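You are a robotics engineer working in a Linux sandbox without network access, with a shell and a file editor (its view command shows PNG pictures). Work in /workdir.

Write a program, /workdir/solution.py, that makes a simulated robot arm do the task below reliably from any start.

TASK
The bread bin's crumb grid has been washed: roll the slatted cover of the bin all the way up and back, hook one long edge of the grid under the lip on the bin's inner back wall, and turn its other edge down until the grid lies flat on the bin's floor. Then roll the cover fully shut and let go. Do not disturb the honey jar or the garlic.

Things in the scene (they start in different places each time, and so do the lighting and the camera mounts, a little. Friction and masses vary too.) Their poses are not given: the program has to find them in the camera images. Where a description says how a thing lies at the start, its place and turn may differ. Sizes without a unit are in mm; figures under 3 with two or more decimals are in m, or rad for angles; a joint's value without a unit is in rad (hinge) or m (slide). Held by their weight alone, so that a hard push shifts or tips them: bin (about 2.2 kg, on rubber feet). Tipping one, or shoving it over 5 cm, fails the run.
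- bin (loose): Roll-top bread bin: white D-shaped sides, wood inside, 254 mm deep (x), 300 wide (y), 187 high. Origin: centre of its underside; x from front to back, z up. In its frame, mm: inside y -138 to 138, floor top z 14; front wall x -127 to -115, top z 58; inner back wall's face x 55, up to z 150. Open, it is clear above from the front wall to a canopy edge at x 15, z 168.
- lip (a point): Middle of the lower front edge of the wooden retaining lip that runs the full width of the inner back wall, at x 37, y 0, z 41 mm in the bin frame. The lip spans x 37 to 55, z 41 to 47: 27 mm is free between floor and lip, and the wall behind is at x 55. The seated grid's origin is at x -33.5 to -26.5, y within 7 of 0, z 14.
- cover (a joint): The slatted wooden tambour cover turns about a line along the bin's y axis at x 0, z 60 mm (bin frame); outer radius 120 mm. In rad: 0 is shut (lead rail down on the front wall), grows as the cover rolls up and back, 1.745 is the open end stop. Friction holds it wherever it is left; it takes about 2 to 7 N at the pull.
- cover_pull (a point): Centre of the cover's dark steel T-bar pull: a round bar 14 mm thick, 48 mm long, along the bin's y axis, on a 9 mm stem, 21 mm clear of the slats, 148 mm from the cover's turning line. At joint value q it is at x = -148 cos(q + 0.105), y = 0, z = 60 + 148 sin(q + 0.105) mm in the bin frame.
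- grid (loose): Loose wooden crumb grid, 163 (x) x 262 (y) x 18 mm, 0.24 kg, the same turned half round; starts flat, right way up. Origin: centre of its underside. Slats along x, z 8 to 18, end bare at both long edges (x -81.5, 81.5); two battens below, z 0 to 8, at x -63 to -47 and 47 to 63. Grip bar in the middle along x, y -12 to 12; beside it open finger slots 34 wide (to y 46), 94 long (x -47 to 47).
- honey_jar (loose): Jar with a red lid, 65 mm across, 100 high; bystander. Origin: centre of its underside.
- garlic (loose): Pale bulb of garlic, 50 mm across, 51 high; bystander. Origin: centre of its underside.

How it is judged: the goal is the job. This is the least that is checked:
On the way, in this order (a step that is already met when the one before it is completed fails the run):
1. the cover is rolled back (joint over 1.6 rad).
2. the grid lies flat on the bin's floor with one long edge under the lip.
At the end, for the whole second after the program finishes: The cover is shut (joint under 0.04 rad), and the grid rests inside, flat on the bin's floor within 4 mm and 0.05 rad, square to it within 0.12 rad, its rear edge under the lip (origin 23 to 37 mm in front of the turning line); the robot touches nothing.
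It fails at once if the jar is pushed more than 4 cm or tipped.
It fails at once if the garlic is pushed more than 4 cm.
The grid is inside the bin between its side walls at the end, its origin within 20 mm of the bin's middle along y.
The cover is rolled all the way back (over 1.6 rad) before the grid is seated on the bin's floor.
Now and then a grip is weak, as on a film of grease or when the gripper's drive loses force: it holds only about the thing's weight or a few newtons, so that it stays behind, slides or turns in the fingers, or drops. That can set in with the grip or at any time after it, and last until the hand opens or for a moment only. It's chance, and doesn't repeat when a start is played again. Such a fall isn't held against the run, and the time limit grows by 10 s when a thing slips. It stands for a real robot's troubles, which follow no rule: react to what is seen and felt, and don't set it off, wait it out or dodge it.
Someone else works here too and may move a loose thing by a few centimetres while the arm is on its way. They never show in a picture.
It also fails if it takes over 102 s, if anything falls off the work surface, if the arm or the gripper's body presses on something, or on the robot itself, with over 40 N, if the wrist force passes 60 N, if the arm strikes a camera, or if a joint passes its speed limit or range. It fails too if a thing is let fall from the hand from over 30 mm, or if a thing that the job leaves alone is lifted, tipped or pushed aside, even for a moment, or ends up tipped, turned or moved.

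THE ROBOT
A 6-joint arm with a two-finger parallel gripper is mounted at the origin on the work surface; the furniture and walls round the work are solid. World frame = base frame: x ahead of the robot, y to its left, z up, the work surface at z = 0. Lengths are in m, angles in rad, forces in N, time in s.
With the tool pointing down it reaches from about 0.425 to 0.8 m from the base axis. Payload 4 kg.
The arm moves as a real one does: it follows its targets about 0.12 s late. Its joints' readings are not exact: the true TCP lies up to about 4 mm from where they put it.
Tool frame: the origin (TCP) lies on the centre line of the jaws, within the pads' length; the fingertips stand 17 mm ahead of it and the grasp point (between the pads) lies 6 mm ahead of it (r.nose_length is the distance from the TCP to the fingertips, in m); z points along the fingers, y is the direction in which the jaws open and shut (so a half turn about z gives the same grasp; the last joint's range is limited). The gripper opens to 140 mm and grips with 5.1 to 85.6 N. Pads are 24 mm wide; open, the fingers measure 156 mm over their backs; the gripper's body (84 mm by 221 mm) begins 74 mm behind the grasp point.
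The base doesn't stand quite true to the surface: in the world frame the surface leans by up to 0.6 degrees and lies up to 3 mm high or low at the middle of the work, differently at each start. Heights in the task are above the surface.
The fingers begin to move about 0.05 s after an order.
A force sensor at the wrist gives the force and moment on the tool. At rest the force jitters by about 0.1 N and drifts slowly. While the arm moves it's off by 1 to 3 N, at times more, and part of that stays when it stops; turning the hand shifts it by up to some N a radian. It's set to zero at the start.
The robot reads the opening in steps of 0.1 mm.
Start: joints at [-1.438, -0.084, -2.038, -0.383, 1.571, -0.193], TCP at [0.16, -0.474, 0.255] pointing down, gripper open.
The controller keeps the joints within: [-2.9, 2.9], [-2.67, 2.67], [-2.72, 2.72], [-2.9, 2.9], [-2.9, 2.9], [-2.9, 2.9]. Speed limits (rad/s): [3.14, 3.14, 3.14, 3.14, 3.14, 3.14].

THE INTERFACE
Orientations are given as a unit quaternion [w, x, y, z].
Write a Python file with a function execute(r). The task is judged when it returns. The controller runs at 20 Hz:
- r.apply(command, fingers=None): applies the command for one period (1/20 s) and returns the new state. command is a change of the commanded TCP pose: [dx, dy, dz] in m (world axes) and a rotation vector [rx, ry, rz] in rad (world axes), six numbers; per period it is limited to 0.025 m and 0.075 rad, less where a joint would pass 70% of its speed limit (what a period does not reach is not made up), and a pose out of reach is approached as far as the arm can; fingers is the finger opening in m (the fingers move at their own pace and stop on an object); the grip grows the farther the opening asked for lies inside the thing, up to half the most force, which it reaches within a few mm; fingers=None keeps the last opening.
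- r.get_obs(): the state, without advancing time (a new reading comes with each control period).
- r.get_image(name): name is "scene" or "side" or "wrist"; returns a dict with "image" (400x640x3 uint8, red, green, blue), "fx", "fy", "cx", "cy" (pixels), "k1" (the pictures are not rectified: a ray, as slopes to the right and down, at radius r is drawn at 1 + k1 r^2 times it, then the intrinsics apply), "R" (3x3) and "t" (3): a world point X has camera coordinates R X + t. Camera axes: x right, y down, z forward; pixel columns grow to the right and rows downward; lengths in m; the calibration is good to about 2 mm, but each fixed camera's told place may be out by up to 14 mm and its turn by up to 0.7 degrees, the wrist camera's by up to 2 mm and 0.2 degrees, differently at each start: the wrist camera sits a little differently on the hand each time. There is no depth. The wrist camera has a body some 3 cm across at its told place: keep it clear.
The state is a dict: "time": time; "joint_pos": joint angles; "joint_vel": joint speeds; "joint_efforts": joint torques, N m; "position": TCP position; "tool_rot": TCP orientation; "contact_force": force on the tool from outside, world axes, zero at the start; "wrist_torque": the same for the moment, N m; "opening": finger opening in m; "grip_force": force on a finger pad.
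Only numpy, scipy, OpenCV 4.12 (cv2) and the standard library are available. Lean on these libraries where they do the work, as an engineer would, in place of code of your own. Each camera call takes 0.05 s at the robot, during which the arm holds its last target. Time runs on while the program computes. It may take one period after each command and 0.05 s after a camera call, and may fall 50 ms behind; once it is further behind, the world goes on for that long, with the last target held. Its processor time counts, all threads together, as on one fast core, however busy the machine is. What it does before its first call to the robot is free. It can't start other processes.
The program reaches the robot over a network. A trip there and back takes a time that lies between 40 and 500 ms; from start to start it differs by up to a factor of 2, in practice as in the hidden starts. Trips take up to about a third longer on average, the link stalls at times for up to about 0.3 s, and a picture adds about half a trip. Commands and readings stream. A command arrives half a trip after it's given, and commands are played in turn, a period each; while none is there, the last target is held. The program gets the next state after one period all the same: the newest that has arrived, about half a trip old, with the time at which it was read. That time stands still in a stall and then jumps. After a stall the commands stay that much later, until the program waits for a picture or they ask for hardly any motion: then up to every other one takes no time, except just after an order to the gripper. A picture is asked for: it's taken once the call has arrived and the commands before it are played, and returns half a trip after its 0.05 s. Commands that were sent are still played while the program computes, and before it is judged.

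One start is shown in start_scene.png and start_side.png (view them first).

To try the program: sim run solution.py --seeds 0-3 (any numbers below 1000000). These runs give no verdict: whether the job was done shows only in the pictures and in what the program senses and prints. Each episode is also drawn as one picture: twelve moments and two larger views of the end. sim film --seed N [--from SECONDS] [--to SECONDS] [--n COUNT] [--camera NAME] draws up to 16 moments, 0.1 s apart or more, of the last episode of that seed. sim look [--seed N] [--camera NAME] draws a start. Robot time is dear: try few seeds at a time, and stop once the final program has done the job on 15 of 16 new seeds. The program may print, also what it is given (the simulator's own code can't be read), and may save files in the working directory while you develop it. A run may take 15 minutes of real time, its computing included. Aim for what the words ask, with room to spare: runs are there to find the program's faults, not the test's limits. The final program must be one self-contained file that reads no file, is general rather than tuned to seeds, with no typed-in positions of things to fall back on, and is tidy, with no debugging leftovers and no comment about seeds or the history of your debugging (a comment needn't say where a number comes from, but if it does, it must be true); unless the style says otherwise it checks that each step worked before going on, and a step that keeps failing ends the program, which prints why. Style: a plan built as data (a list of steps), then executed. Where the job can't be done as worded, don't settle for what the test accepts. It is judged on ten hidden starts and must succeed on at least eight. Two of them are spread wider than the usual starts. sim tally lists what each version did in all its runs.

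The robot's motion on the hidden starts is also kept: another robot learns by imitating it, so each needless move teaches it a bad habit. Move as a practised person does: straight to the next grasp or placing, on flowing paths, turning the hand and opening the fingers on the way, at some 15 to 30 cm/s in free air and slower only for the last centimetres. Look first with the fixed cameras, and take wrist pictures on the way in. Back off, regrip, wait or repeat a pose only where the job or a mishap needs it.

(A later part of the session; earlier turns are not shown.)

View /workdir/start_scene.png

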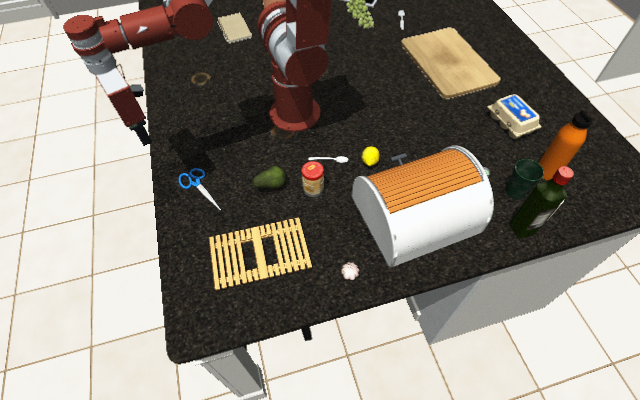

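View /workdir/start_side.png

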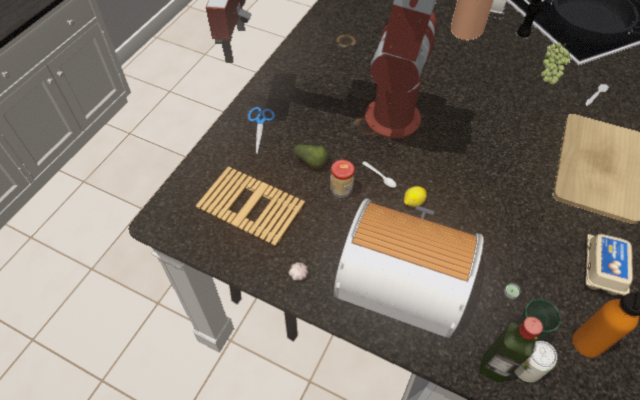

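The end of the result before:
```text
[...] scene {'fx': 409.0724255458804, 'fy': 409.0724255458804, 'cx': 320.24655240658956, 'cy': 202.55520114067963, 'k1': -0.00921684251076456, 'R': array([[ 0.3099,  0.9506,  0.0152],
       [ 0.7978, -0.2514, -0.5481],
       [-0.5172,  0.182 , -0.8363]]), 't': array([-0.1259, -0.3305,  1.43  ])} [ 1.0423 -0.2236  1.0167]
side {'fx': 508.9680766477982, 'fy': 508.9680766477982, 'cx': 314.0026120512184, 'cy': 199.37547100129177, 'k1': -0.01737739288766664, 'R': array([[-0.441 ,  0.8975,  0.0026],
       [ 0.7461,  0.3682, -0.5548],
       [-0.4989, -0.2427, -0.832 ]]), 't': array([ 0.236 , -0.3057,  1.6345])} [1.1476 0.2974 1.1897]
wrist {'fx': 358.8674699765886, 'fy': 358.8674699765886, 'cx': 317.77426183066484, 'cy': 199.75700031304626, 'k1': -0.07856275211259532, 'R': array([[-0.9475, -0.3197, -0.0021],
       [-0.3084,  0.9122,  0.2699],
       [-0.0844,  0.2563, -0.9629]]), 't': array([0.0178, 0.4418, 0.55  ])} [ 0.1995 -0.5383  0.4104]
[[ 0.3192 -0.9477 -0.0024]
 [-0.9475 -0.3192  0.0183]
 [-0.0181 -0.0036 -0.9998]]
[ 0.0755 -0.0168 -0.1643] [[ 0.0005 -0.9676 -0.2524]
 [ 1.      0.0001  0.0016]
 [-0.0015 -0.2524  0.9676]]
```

```bash
cd /workdir; cat > util.py <<'E'
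import pickle,glob,numpy as np,cv2
np.set_printoptions(precision=4,suppress=True,linewidth=160)
def starts(): return [pickle.load(open(f,'rb')) for f in sorted(glob.glob('d/start*'))]
def topdown(c,z=0,res=0.002,xr=(0.2,1.0),yr=(-0.65,0.65)):
    xs=np.arange(xr[1],xr[0],-res);ys=np.arange(yr[1],yr[0],-res)
    X,Y=np.meshgrid(xs,ys,indexing='ij');P=np.stack([X,Y,0*X+z],-1)@c['R'].T+c['t']
    u=P[...,:2]/P[...,2:];u=u*(1+c['k1']*(u**2).sum(-1,keepdims=True))
    return cv2.remap(c['image'],(u[...,0]*c['fx']+c['cx']).astype('f4'),(u[...,1]*c['fy']+c['cy']).astype('f4'),cv2.INTER_LINEAR)
def mont(I,n,f='m.png'):
    I=list(I)
    while len(I)%n:I.append(I[0]*0)
    cv2.imwrite(f,np.vstack([np.hstack(I[i:i+n]) for i in range(0,len(I),n)])[...,::-1])
E
python3 -c "
from util import *
S=starts()
mont([topdown(d['scene'],0.0,0.0025) for d in S],3)
mont([d['side']['image'] for d in S],3,'m2.png')
"
```

View /workdir/m.png

View /workdir/m2.png

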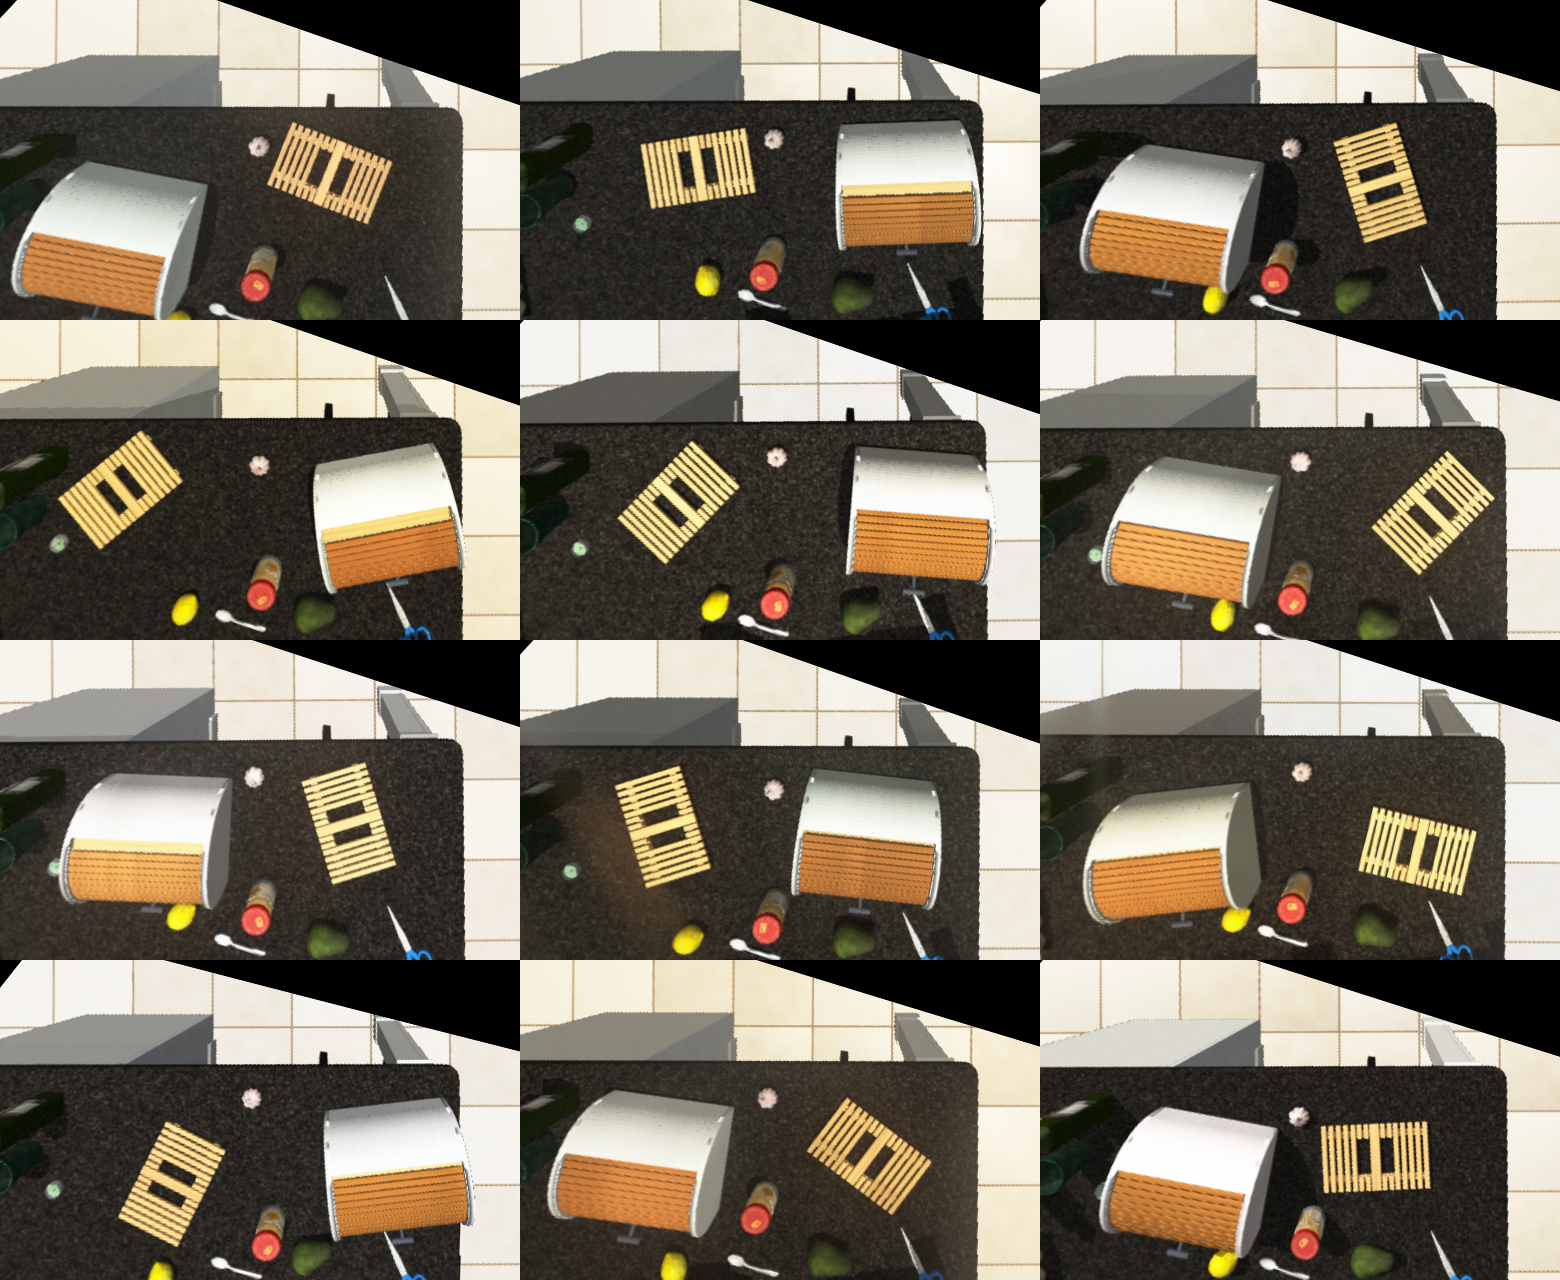

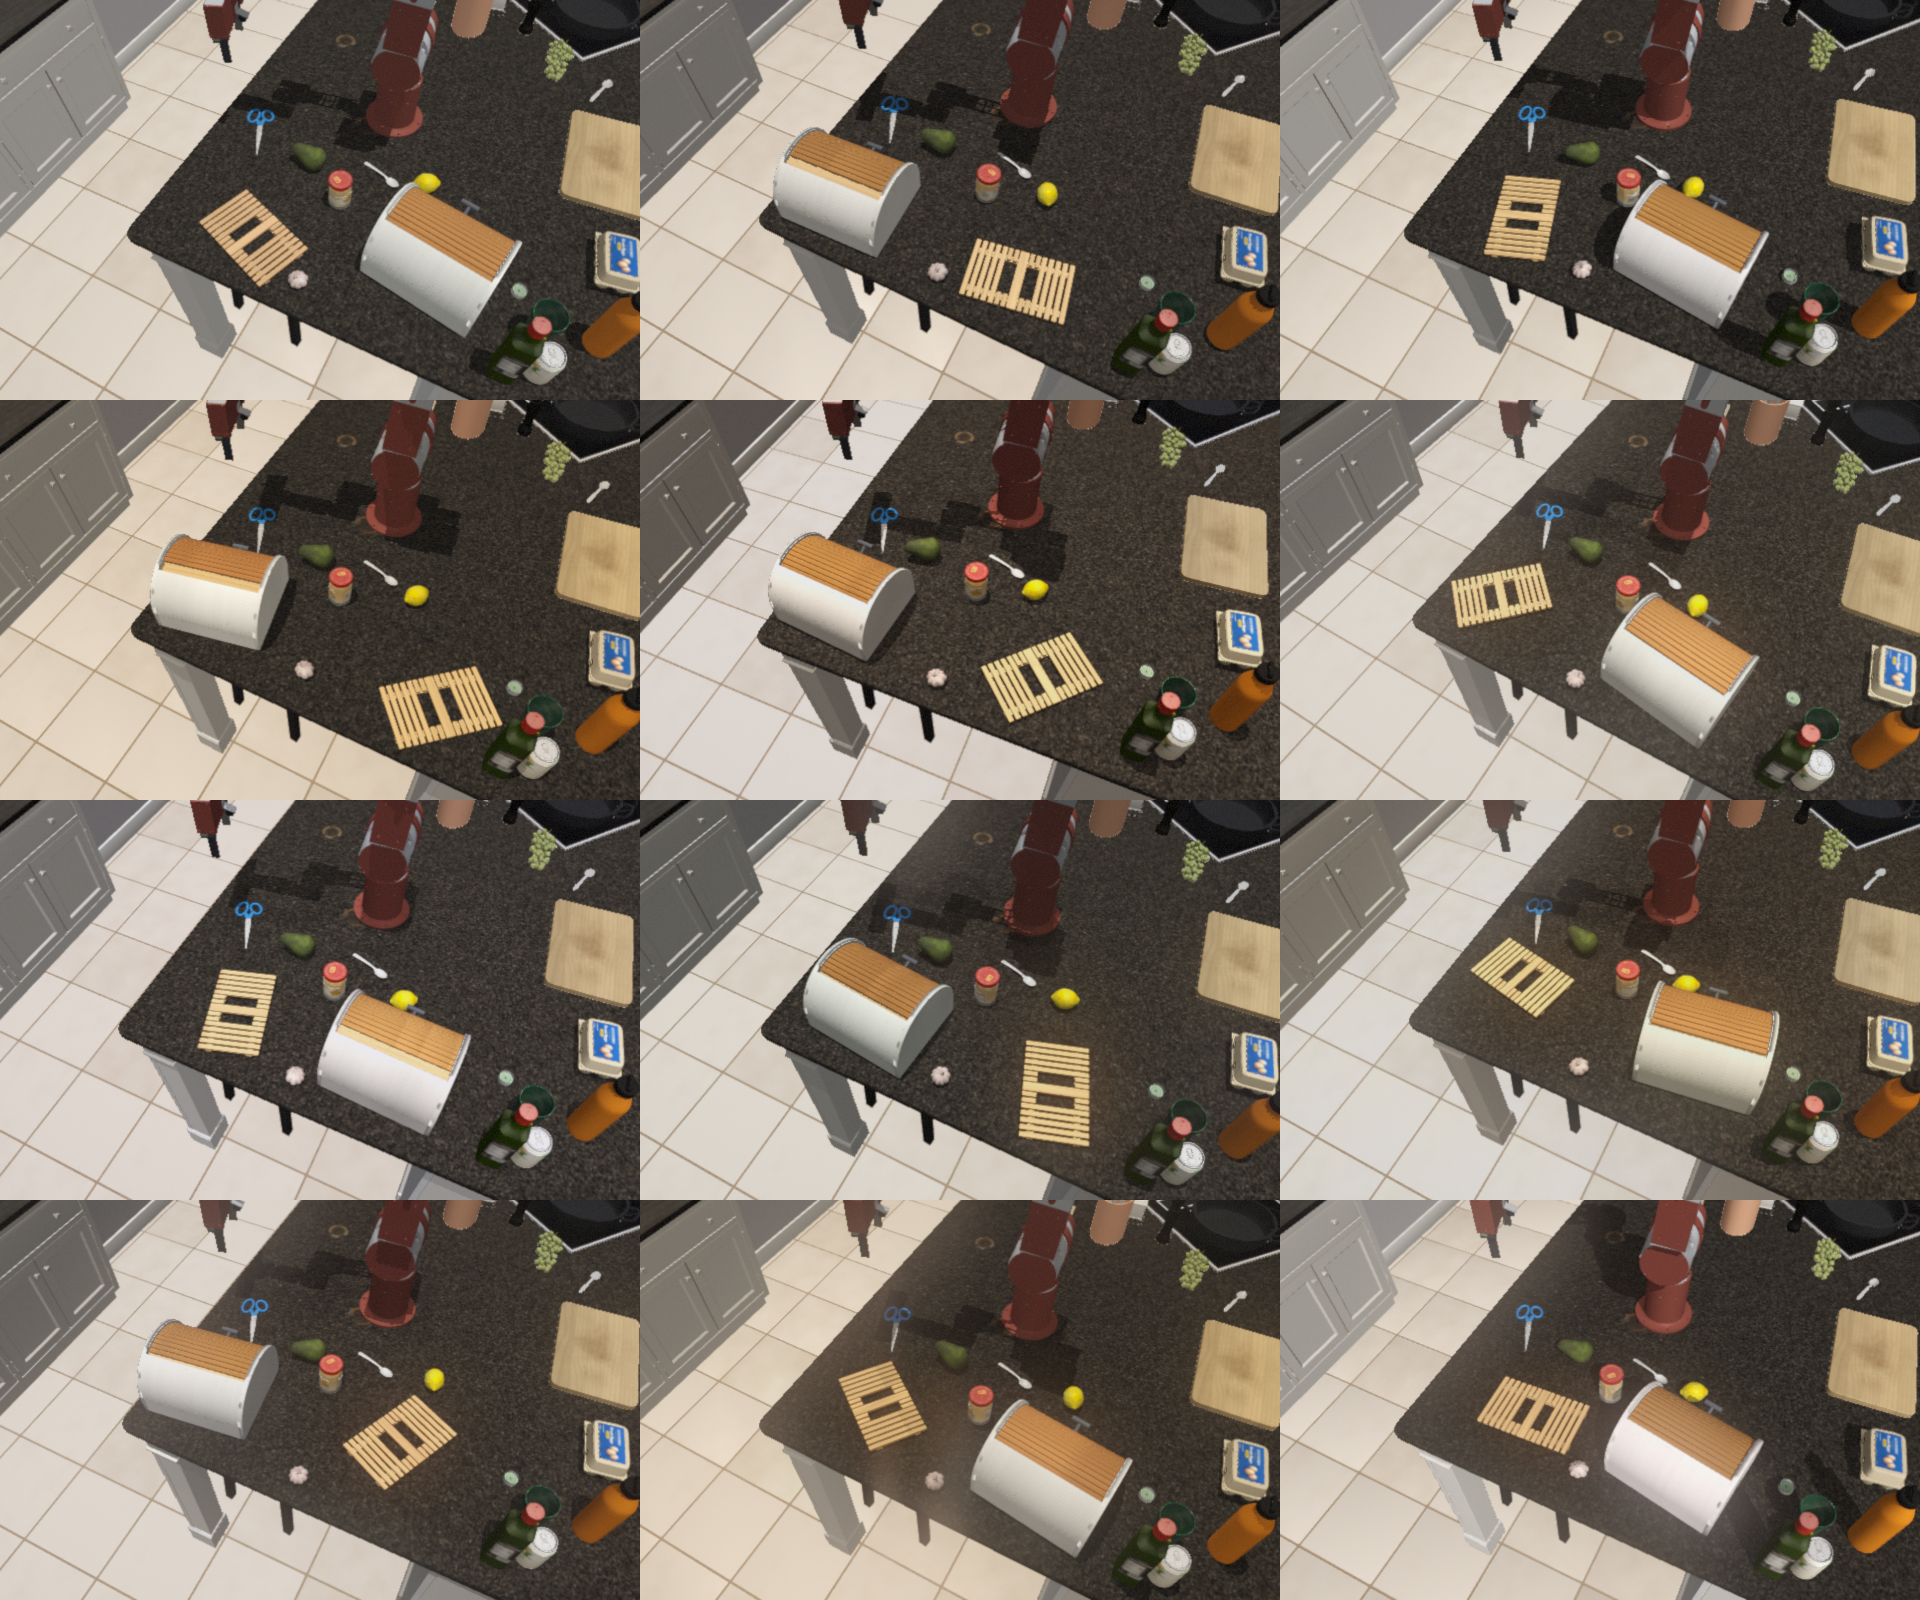

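```bash
cd /workdir; cat > probe2.py <<'E'
import numpy as np, pickle, time
from scipy.spatial.transform import Rotation as Ro
def hand(yaw,tilt): return Ro.from_euler('z',yaw)*Ro.from_euler('y',-tilt)*Ro.from_euler('x',np.pi)
def execute(r):
    o=r.get_obs(); log=[]; pics=[]
    p=o['position'].copy(); R=Ro.from_quat(o['tool_rot'],scalar_first=True)
    def go(p1,R1,f=None):
        nonlocal p,R
        p1=np.array(p1,float); w=(R1*R.inv()).as_rotvec(); n=int(max(np.linalg.norm(p1-p)/.2,np.linalg.norm(w)/.7,.5)*20)
        s=np.linspace(0,1,n+1); s=np.diff(s*s*(3-2*s))
        for k in s: log.append(r.apply(np.r_[(p1-p)*k,w*k],f))
        for k in range(8): log.append(r.apply(np.zeros(6)))
        p,R=p1,R1
        c=r.get_image('wrist'); c['obs']=r.get_obs(); pics.append(c)
        print(p1,c['obs']['position'],c['obs']['joint_pos'],c['obs']['contact_force'])
    d=np.radians
    go([.52,-.2,.15],hand(d(-20),d(28)),.05)
    go([.55,-.2,.07],hand(d(-20),d(28)))
    go([.5,-.1,.3],hand(d(50),d(28)))
    go([.45,.3,.3],hand(d(-12),d(0)),.08)
    go([.40,.33,.22],hand(d(-12),d(10)))
    go([.38,.335,.16],hand(d(-12),d(20)))
    go([.45,.32,.25],hand(d(-12),d(28)))
    pics+= [r.get_image('scene'),r.get_image('side')]
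    pickle.dump((log,pics),open('d/fly.pkl','wb'))
E
sim run probe2.py --seeds 0; python3 -c "
from util import *
log,p=pickle.load(open('d/fly.pkl','rb'))
mont([c['image'] for c in p],3)"
```

View /workdir/m.png

```text
seed 0: ran (13.87 s)
  peaks (forces smoothed over 0.04 s; joint_speed as a share of its limit): {'wrist_N': 56.4, 'joint_speed': 0.59}
  printed:
    [ 0.52 -0.2   0.15] [ 0.52056876 -0.20470755  0.15615351] [-0.59797001  0.56039268 -2.37653693 -1.85663296  1.68694729 -0.21880113] [-1.22022805 -0.58211135 -1.19458396]
    [ 0.55 -0.2   0.07] [ 0.55065629 -0.20467618  0.07620876] [-0.56100455  0.91306185 -2.19450486 -2.03100718  1.66955582 -0.18627619] [-1.42155826 -0.42629136 -1.04936288]
    [ 0.5 -0.1  0.3] [ 0.5002029  -0.10442187  0.30553705] [-0.634871   -0.21342141 -2.10783237 -0.36113806  2.07171548 -1.49691643] [-1.88796136 -1.52490427 -1.26477379]
    [0.45 0.3  0.3 ] [0.45051468 0.29544402 0.30581892] [ 0.40648914 -0.01167121 -1.80805876 -0.23527773  1.5608648   0.6160505 ] [-1.78149307 -0.4679722  -0.23789368]
    [0.4  0.33 0.22] [0.40098076 0.3255445  0.226624  ] [ 5.58630286e-01  1.74404078e-03 -2.18995537e+00 -7.56438534e-01
      1.43842641e+00  7.59811668e-01] [-1.4575295  -0.81528056 -0.26501273]
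    [0.38  0.335 0.16 ] [0.38569003 0.33168402 0.17548371] [ 0.65837384  0.21280026 -2.38592628 -1.28998589  1.28226051  0.83298253] [-28.81404878 -19.12361674  38.65823377]
    [0.45 0.32 0.25] [0.45021354 0.31558446 0.25530202] [ 0.59117021  0.12832162 -2.25097136 -1.17114615  1.21612607  0.7351179 ] [-1.26948389 -0.56125426 -1.21520587]
seed 0 drawn, picture: /workdir/pics/film_13_0.png
1 run
```

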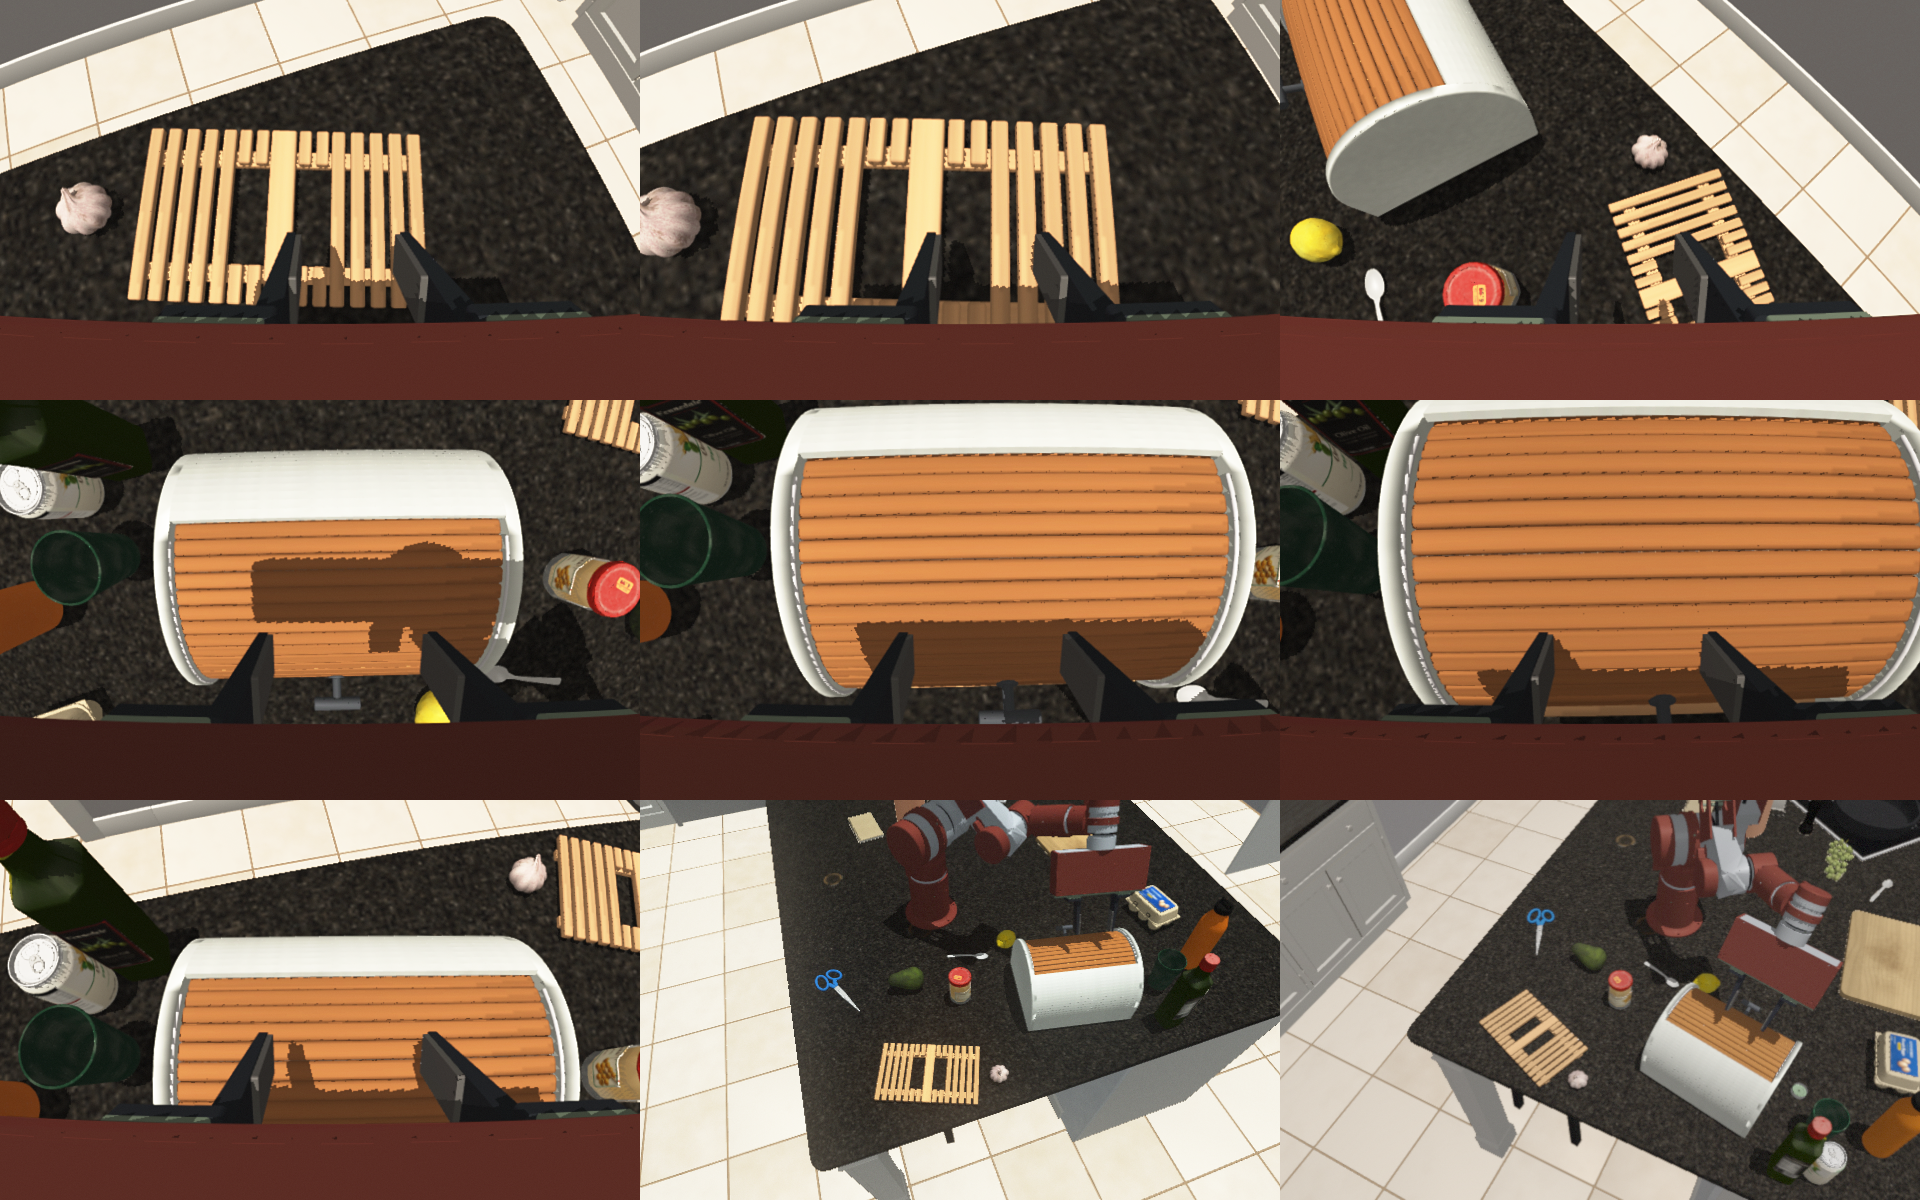

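```bash
cd /workdir; sim film --seed 0 --from 9.5 --to 12 --n 4; python3 -c "
from util import *
log,p=pickle.load(open('d/fly.pkl','rb'))
for o in log[:12]+log[-75:-20:2]: print(round(o['time'],3),o['position'],o['contact_force'],o['wrist_torque'],o['joint_pos'])"
```

View /workdir/pics/film_13_0.png

```text
picture: /workdir/pics/part_0_0.png
0.008 [ 0.159  -0.4693  0.2496] [-0.2212 -0.0706  0.0836] [-0.0039  0.0039 -0.0064] [-1.4385 -0.0837 -2.0472 -0.3786  1.5708 -0.1925]
0.058 [ 0.159  -0.4693  0.2496] [ 0.0194  0.0177 -0.0372] [0.0036 0.0028 0.0136] [-1.4385 -0.0838 -2.0473 -0.3785  1.5708 -0.1925]
0.1 [ 0.159  -0.4693  0.2496] [ 0.039  -0.1706 -0.0219] [-0.002   0.0011  0.0213] [-1.4384 -0.0838 -2.0473 -0.3786  1.5708 -0.1925]
0.158 [ 0.159  -0.4694  0.2498] [-0.5934  0.0366 -0.4714] [0.0033 0.0429 0.0061] [-1.4384 -0.0841 -2.0474 -0.3789  1.5707 -0.1925]
0.208 [ 0.1596 -0.4696  0.2504] [-1.1359 -0.2221 -0.2251] [-0.0307  0.0841  0.0068] [-1.4374 -0.0853 -2.0486 -0.3821  1.571  -0.1928]
0.258 [ 0.1613 -0.4695  0.2513] [-0.7644 -0.256   0.0213] [-0.05    0.0452  0.0044] [-1.4346 -0.088  -2.0521 -0.3882  1.5727 -0.194 ]
0.267 [ 0.1617 -0.4694  0.2515] [-0.5855 -0.9232  0.0755] [-0.0401  0.0376  0.0082] [-1.434  -0.0886 -2.053  -0.3894  1.573  -0.1943]
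0.35 [ 0.1668 -0.4667  0.2515] [-0.7892  0.3272  0.6771] [-0.0302  0.0754 -0.0229] [-1.425  -0.0964 -2.067  -0.4047  1.5773 -0.1972]
0.4 [ 0.171  -0.4639  0.2507] [-0.6831 -0.0731  0.5509] [ 0.01    0.0182 -0.0244] [-1.4174 -0.1026 -2.0794 -0.4161  1.5808 -0.1995]
0.458 [ 0.1757 -0.4606  0.2497] [-0.436  -0.5059 -0.2599] [ 0.0073  0.0383 -0.0107] [-1.4087 -0.1091 -2.0931 -0.4288  1.5847 -0.2018]
0.508 [ 0.1799 -0.4578  0.2489] [-1.963  -0.6395 -0.0731] [-0.0423  0.1764 -0.0094] [-1.4005 -0.1156 -2.1072 -0.4434  1.5876 -0.2044]
0.558 [ 0.1861 -0.4537  0.2477] [-0.9909  0.1743 -0.3239] [ 0.015   0.0768 -0.0165] [-1.389  -0.1234 -2.1246 -0.4609  1.5928 -0.2073]
7.692 [0.4665 0.1676 0.3062] [-2.5783 -0.3299  0.0508] [-0.0958  0.2764  0.037 ] [ 0.119  -0.2491 -2.1423 -0.4888  1.6341 -0.0095]
7.792 [0.463  0.195  0.3061] [-1.8446  0.0021 -0.0576] [-0.0557  0.2349  0.004 ] [ 0.1894 -0.2082 -2.0858 -0.4452  1.6065  0.1304]
7.892 [0.4598 0.2203 0.3059] [-1.2735  0.3299  0.1265] [-0.0117  0.192   0.0143] [ 0.2502 -0.1652 -2.0262 -0.399   1.5871  0.2563]
7.992 [0.4569 0.2429 0.3057] [-2.8764 -0.8023 -0.457 ] [0.0199 0.1743 0.0359] [ 0.3008 -0.123  -1.9674 -0.354   1.5748  0.3659]
8.092 [0.4544 0.2623 0.3054] [-1.9858  0.4967  0.2284] [0.0293 0.1262 0.0049] [ 0.3415 -0.0843 -1.9133 -0.3131  1.568   0.4572]
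8.192 [0.4524 0.2778 0.3052] [-1.8246  0.5638  0.1124] [0.0444 0.1018 0.0032] [ 0.3722 -0.0518 -1.8676 -0.2793  1.5649  0.5287]
8.292 [0.4509 0.2888 0.305 ] [-1.3669  0.1922 -0.2981] [0.0699 0.0763 0.0013] [ 0.3932 -0.0278 -1.8338 -0.2546  1.564   0.5787]
8.392 [0.4502 0.2947 0.3049] [-1.9964  0.1689 -0.0045] [0.0836 0.087  0.0252] [ 0.4042 -0.0145 -1.8151 -0.241   1.5634  0.6055]
8.492 [0.4502 0.2956 0.3052] [-1.558  -0.424  -0.2417] [0.0183 0.0626 0.0209] [ 0.4065 -0.0116 -1.8099 -0.2368  1.562   0.6136]
8.592 [0.4504 0.2955 0.3056] [-1.6523 -0.4004 -0.1705] [0.0221 0.073  0.0125] [ 0.4065 -0.0117 -1.8088 -0.2359  1.5614  0.6155]
8.883 [0.4505 0.2954 0.3059] [-1.757  -0.4357 -0.3778] [0.011  0.0875 0.0163] [ 0.4065 -0.0117 -1.808  -0.2352  1.5608  0.6161]
8.983 [0.4506 0.2954 0.3059] [-1.8313 -0.7665  0.1289] [-0.0066  0.0759  0.0015] [ 0.4066 -0.0117 -1.8081 -0.2358  1.5603  0.6165]
9.083 [0.4495 0.2969 0.3028] [-1.2242 -1.7423  1.8364] [-0.0456 -0.0152  0.0031] [ 0.4135 -0.0161 -1.8328 -0.2691  1.5527  0.6255]
9.175 [0.4423 0.3019 0.2906] [-0.3129 -1.4074  1.6508] [-0.0466 -0.0087  0.0026] [ 0.4357 -0.0257 -1.901  -0.3507  1.5352  0.6478]
9.283 [0.4269 0.3111 0.2663] [-1.1072 -0.5742 -0.3978] [0.0475 0.1438 0.0147] [ 0.4793 -0.0302 -2.0174 -0.4962  1.5029  0.6878]
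9.383 [0.412  0.3193 0.244 ] [-2.7249  0.0218 -0.9362] [0.1188 0.3284 0.0093] [ 0.5221 -0.0199 -2.1154 -0.633   1.4705  0.7256]
9.45 [0.4042 0.323  0.2323] [-3.1601  0.4401 -1.7956] [0.1382 0.4332 0.0133] [ 0.5437 -0.0084 -2.16   -0.6998  1.4542  0.7442]
9.583 [0.4    0.3254 0.2257] [-2.1261 -0.4735 -0.9706] [0.0968 0.3365 0.0134] [ 0.5582  0.0013 -2.1879 -0.7481  1.441   0.7577]
9.683 [0.4015 0.326  0.2277] [-1.4126 -0.9081  0.28  ] [ 0.0522  0.2648 -0.0088] [ 0.5586  0.0012 -2.1877 -0.7551  1.4389  0.7594]
9.975 [0.4009 0.3255 0.2264] [-1.9107 -0.9197 -0.1336] [0.0741 0.2893 0.007 ] [ 0.5586  0.0019 -2.1902 -0.7565  1.4384  0.7598]
10.075 [0.4009 0.3254 0.2263] [-1.9813 -0.738  -0.1054] [0.0488 0.3086 0.0191] [ 0.5587  0.0022 -2.1908 -0.7575  1.4381  0.76  ]
10.175 [0.4013 0.326  0.2251] [-0.5568 -0.6559  1.3449] [ 0.0178  0.1931 -0.0073] [ 0.5632  0.0079 -2.203  -0.7875  1.4293  0.7646]
10.267 [0.3986 0.3272 0.216 ] [-1.5359 -0.8737  0.4229] [0.0408 0.2679 0.0118] [ 0.5785  0.0311 -2.2415 -0.8695  1.4071  0.7769]
10.375 [0.3921 0.3287 0.1971] [-1.5334 -0.5511 -0.7992] [ 0.0945  0.4091 -0.0078] [ 0.6066  0.0865 -2.3046 -1.0152  1.3678  0.7978]
10.467 [0.3862 0.3298 0.1806] [-1.3059  0.3165 -1.2641] [0.106  0.5137 0.0024] [ 0.6312  0.1479 -2.3511 -1.1437  1.3331  0.8154]
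10.575 [0.3853 0.3312 0.1758] [-32.7696 -20.4844  42.6498] [-3.6787  2.7602 -1.5613] [ 0.6527  0.1981 -2.3791 -1.2561  1.2941  0.8283]
10.675 [0.3857 0.3317 0.1754] [-31.3372 -20.6015  42.9994] [-3.9827  2.5097 -1.7588] [ 0.6578  0.2111 -2.3844 -1.2846  1.2834  0.8323]
10.775 [0.3857 0.3317 0.1755] [-29.5648 -19.6154  39.9511] [-3.8335  2.4455 -1.6525] [ 0.6584  0.2127 -2.3855 -1.289   1.2822  0.8329]
```

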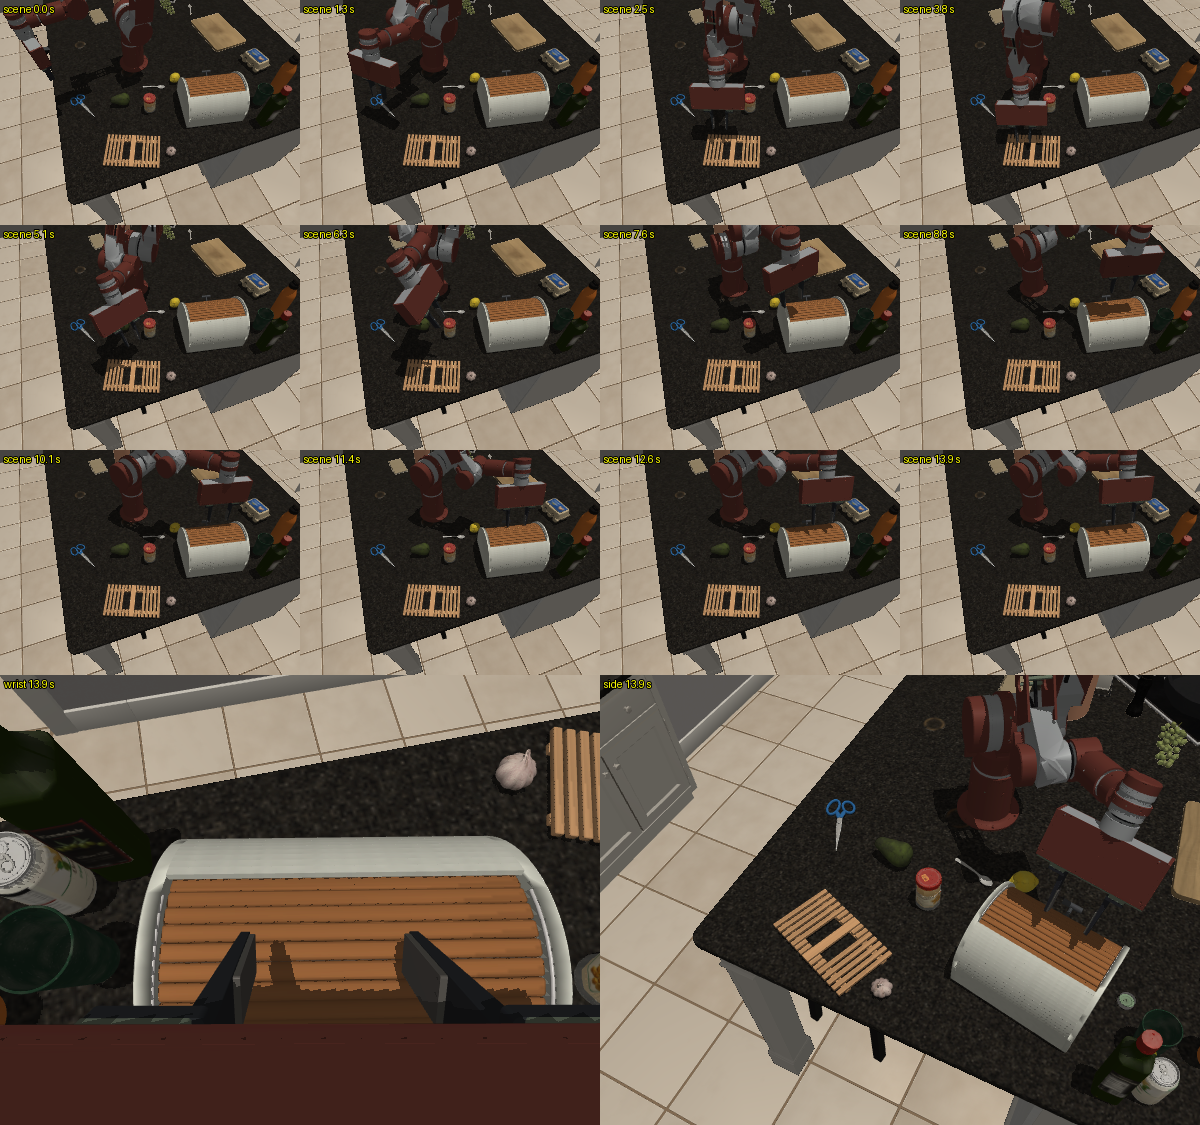

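```bash
cd /workdir; cat > kin.py <<'E'
from util import *
from scipy.spatial.transform import Rotation as Ro
from scipy.optimize import least_squares
log,p=pickle.load(open('d/fly.pkl','rb'))
Q=np.array([o['joint_pos'] for o in log])[::2];P=np.array([o['position'] for o in log])[::2];R=Ro.from_quat([o['tool_rot'] for o in log][::2],scalar_first=True)
import itertools
best=[]
for ax in itertools.product('Z','Y','Y','Y','XZ','XZ'):
  for sg in itertools.product([1],[1,-1],[1,-1],[1,-1],[1,-1],[1,-1]):
    A=Ro.identity(len(Q))
    for a,s,q in zip(ax,sg,Q.T): A=A*Ro.from_euler(a,s*q)
    D=A.inv()*R
    best.append(((D*D.mean().inv()).magnitude().mean(),ax,sg,D.mean().as_matrix().round(2).tolist()))
best.sort();print(best[:3])
_,ax,sg,_=best[0]
A=Ro.identity(len(Q));M=[]
for a,s,q in zip(ax,sg,Q.T): A=A*Ro.from_euler(a,s*q);M.append(A.as_matrix())
M=np.concatenate(M,2).reshape(-1,18)
x=np.linalg.lstsq(M,P.ravel(),rcond=1e-6)[0];print(x.reshape(6,3),np.abs(M@x-P.ravel()).max())
E
python3 kin.py; python3 -c "
from util import *
log,p=pickle.load(open('d/fly.pkl','rb'))
z=lambda i,x,y:cv2.resize(p[i]['image'][y:y+250,x:x+400],None,fx=2.4,fy=2.4,interpolation=cv2.INTER_CUBIC)
S=starts()
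z2=lambda i,n,x,y:cv2.resize(S[i][n]['image'][y:y+125,x:x+200],None,fx=4.8,fy=4.8,interpolation=cv2.INTER_CUBIC)
mont([z(3,140,70),z(2,0,0),z(4,100,40),z(4,240,40),z2(1,'scene',130,200),z2(0,'scene',340,115)],2)"
```

View /workdir/m.png

```text
[(np.float64(0.26770514063536377), ('Z', 'Y', 'Y', 'Y', 'X', 'X'), (1, 1, -1, 1, 1, 1), [[-0.12, 0.05, 0.99], [0.99, 0.09, 0.12], [-0.08, 0.99, -0.06]]), (np.float64(0.27016860621051897), ('Z', 'Y', 'Y', 'Y', 'X', 'X'), (1, 1, -1, 1, -1, 1), [[-0.14, 0.03, 0.99], [-0.99, 0.08, -0.15], [-0.09, -1.0, 0.01]]), (np.float64(0.37936792842847994), ('Z', 'Y', 'Y', 'Y', 'Z', 'Z'), (1, 1, 1, 1, -1, 1), [[0.08, 1.0, -0.02], [-0.95, 0.07, -0.31], [-0.31, 0.05, 0.95]])]
[[ 0.0148  0.024   0.3111]
 [ 0.0207  0.024   0.3255]
 [ 0.0185  0.024   0.3035]
 [ 0.0808  0.024   0.3977]
 [ 0.0808 -0.2111  0.0038]
 [ 0.0808  0.0171 -0.0064]] 0.01999080784564189
```

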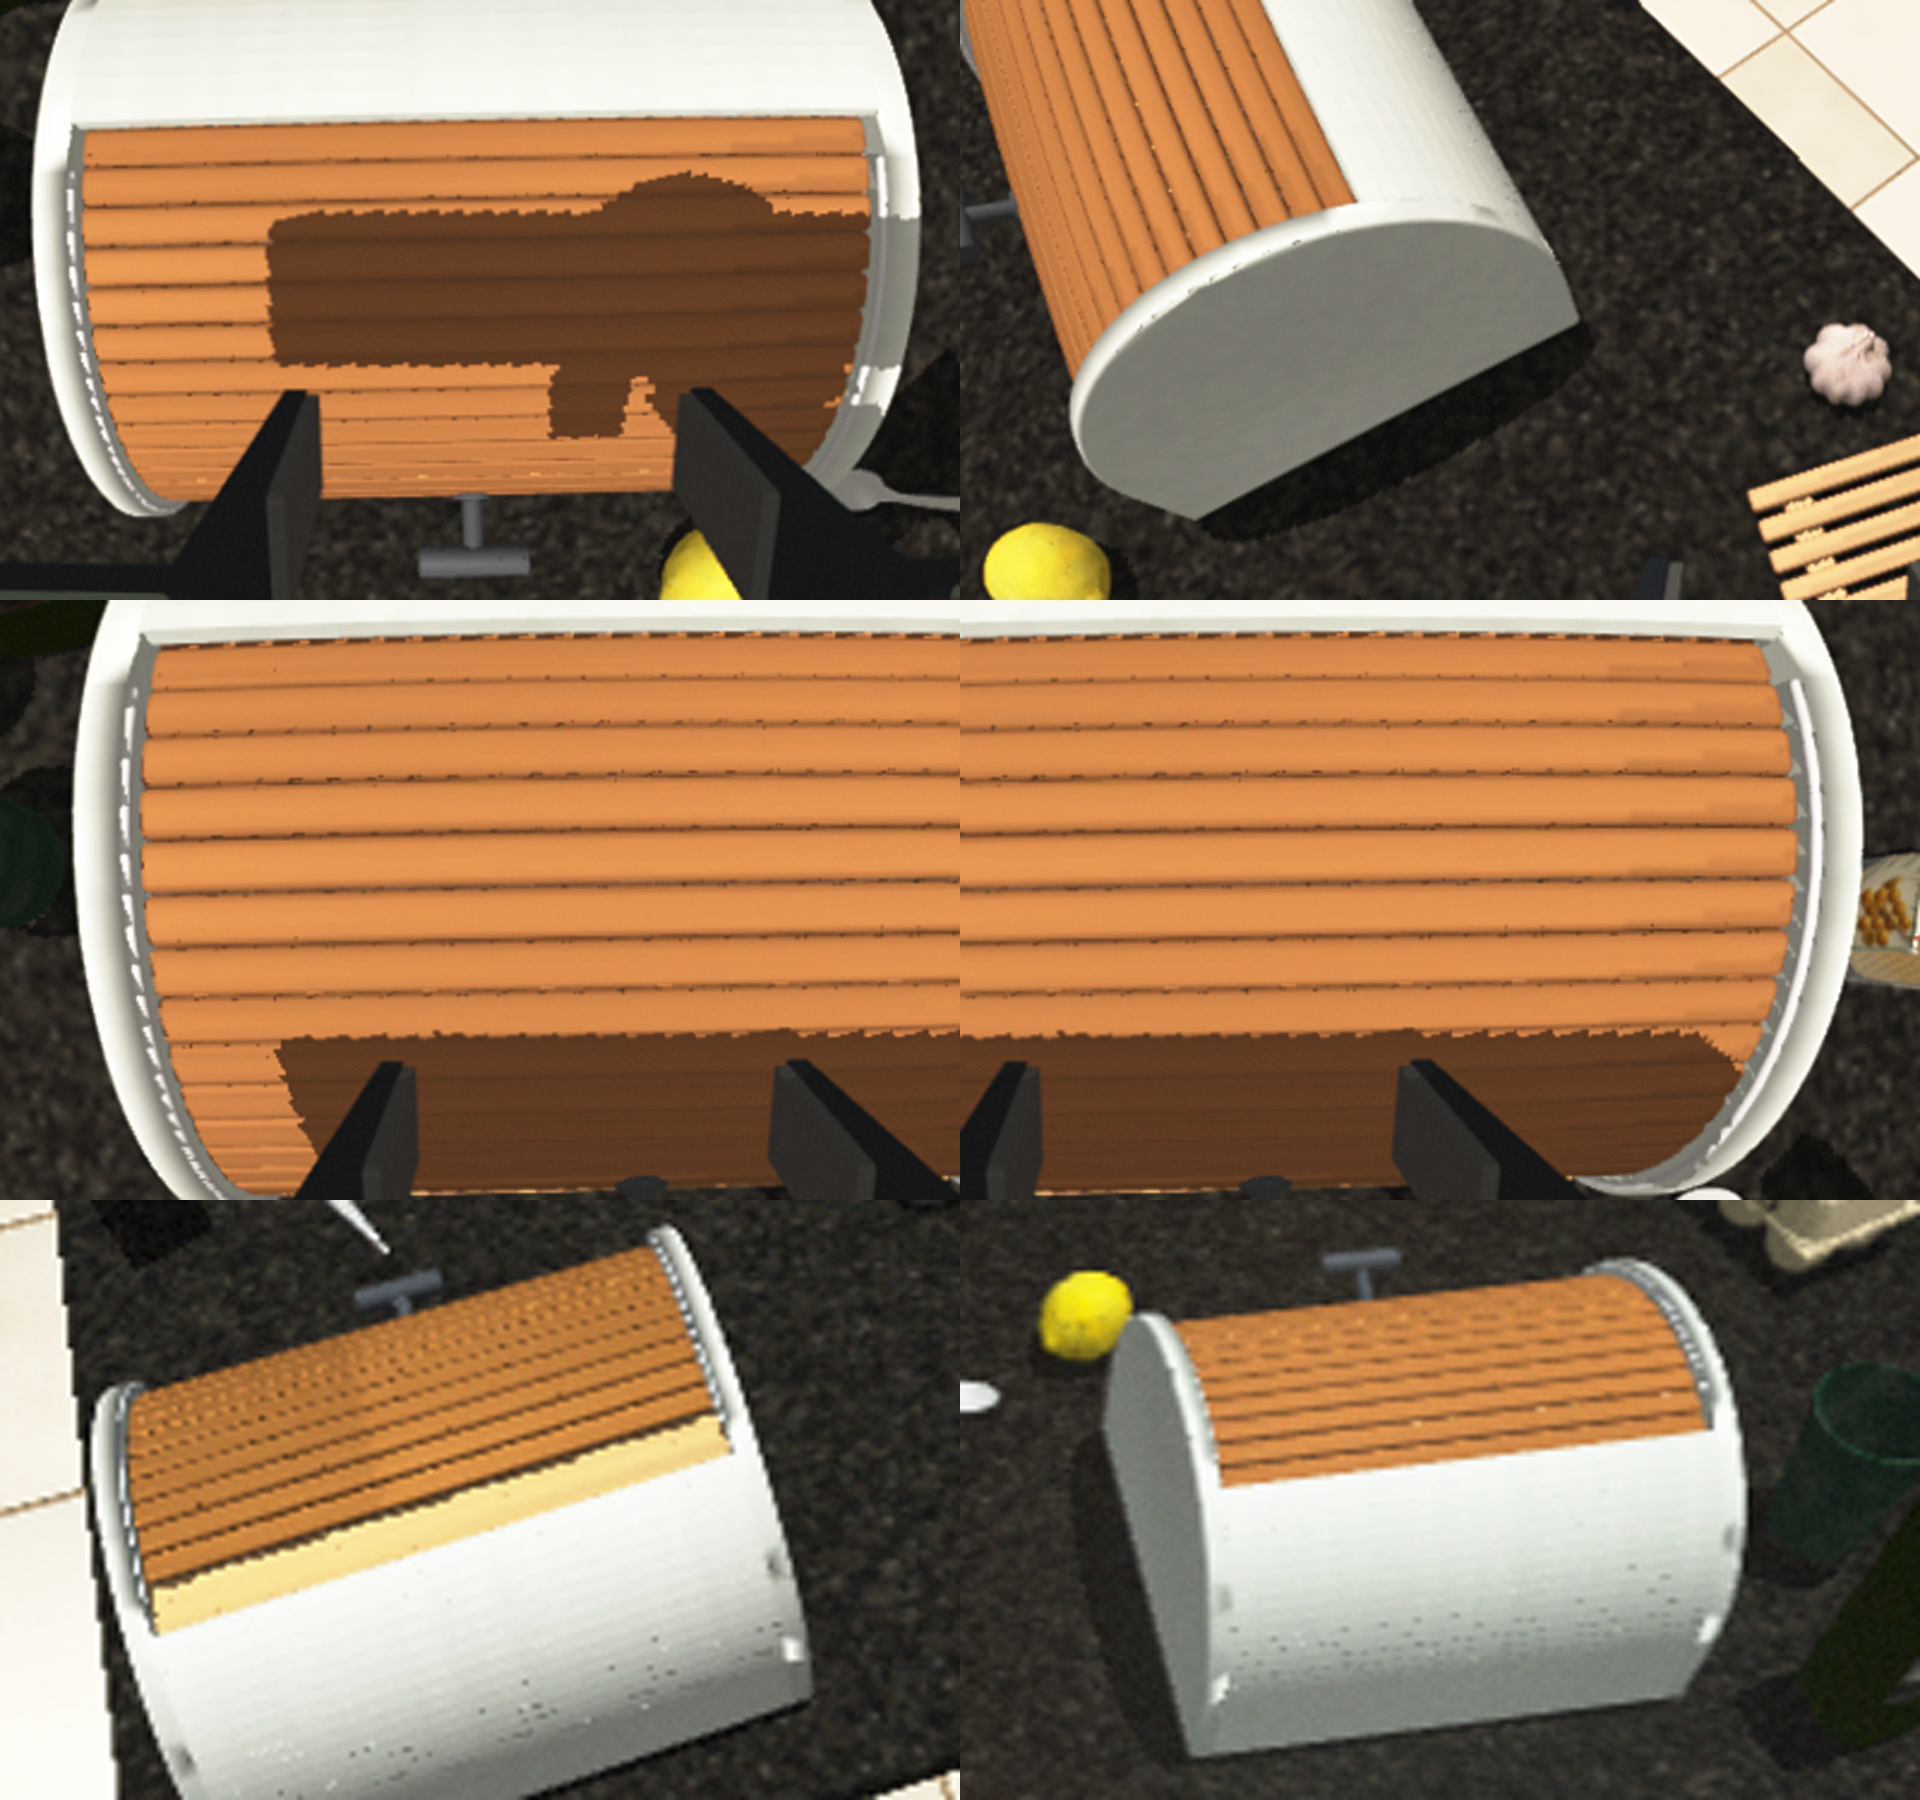

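```bash
cd /workdir; cat > kin.py <<'E'
from util import *
from scipy.spatial.transform import Rotation as Ro
log,p=pickle.load(open('d/fly.pkl','rb'))
Q=np.array([o['joint_pos'] for o in log])[::2];P=np.array([o['position'] for o in log])[::2];R=Ro.from_quat([o['tool_rot'] for o in log][::2],scalar_first=True)
import itertools
best=[]
def chain(ax,sg):
    A=Ro.identity(len(Q));M=[]
    for a,s,q in zip(ax,sg,Q.T): A=A*Ro.from_euler(a,s*q);M.append(A.as_matrix())
    return A,M
for ax in itertools.product('Z','Y','Y','Y','XZ','XYZ'):
  for sg in itertools.product([1],[1,-1],[1,-1],[1,-1],[1,-1],[1,-1]):
    D=chain(ax,sg)[0].inv()*R
    best.append(((D*D.mean().inv()).magnitude().mean(),ax,sg,D.mean().as_matrix().round(2).tolist()))
best.sort();print(best[:2])
_,ax,sg,_=best[0]
M=np.concatenate(chain(ax,sg)[1],2).reshape(-1,18)
x=np.linalg.lstsq(M,P.ravel(),rcond=1e-6)[0];print(x.reshape(6,3),np.abs(M@x-P.ravel()).max())
E
python3 kin.py
```

```text
[(np.float64(4.2355559930894964e-16), ('Z', 'Y', 'Y', 'Y', 'Z', 'Y'), (1, 1, -1, 1, 1, -1), [[-0.0, -1.0, -0.0], [-0.0, 0.0, -1.0], [1.0, -0.0, -0.0]]), (np.float64(0.26770514063536377), ('Z', 'Y', 'Y', 'Y', 'X', 'X'), (1, 1, -1, 1, 1, 1), [[-0.12, 0.05, 0.99], [0.99, 0.09, 0.12], [-0.08, 0.99, -0.06]])]
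[[-0.      0.0239  0.3015]
 [ 0.      0.0239  0.3155]
 [ 0.      0.0239  0.3128]
 [ 0.      0.0239  0.1135]
 [ 0.     -0.1217  0.1135]
 [-0.     -0.1217  0.    ]] 8.881784197001252e-16
```

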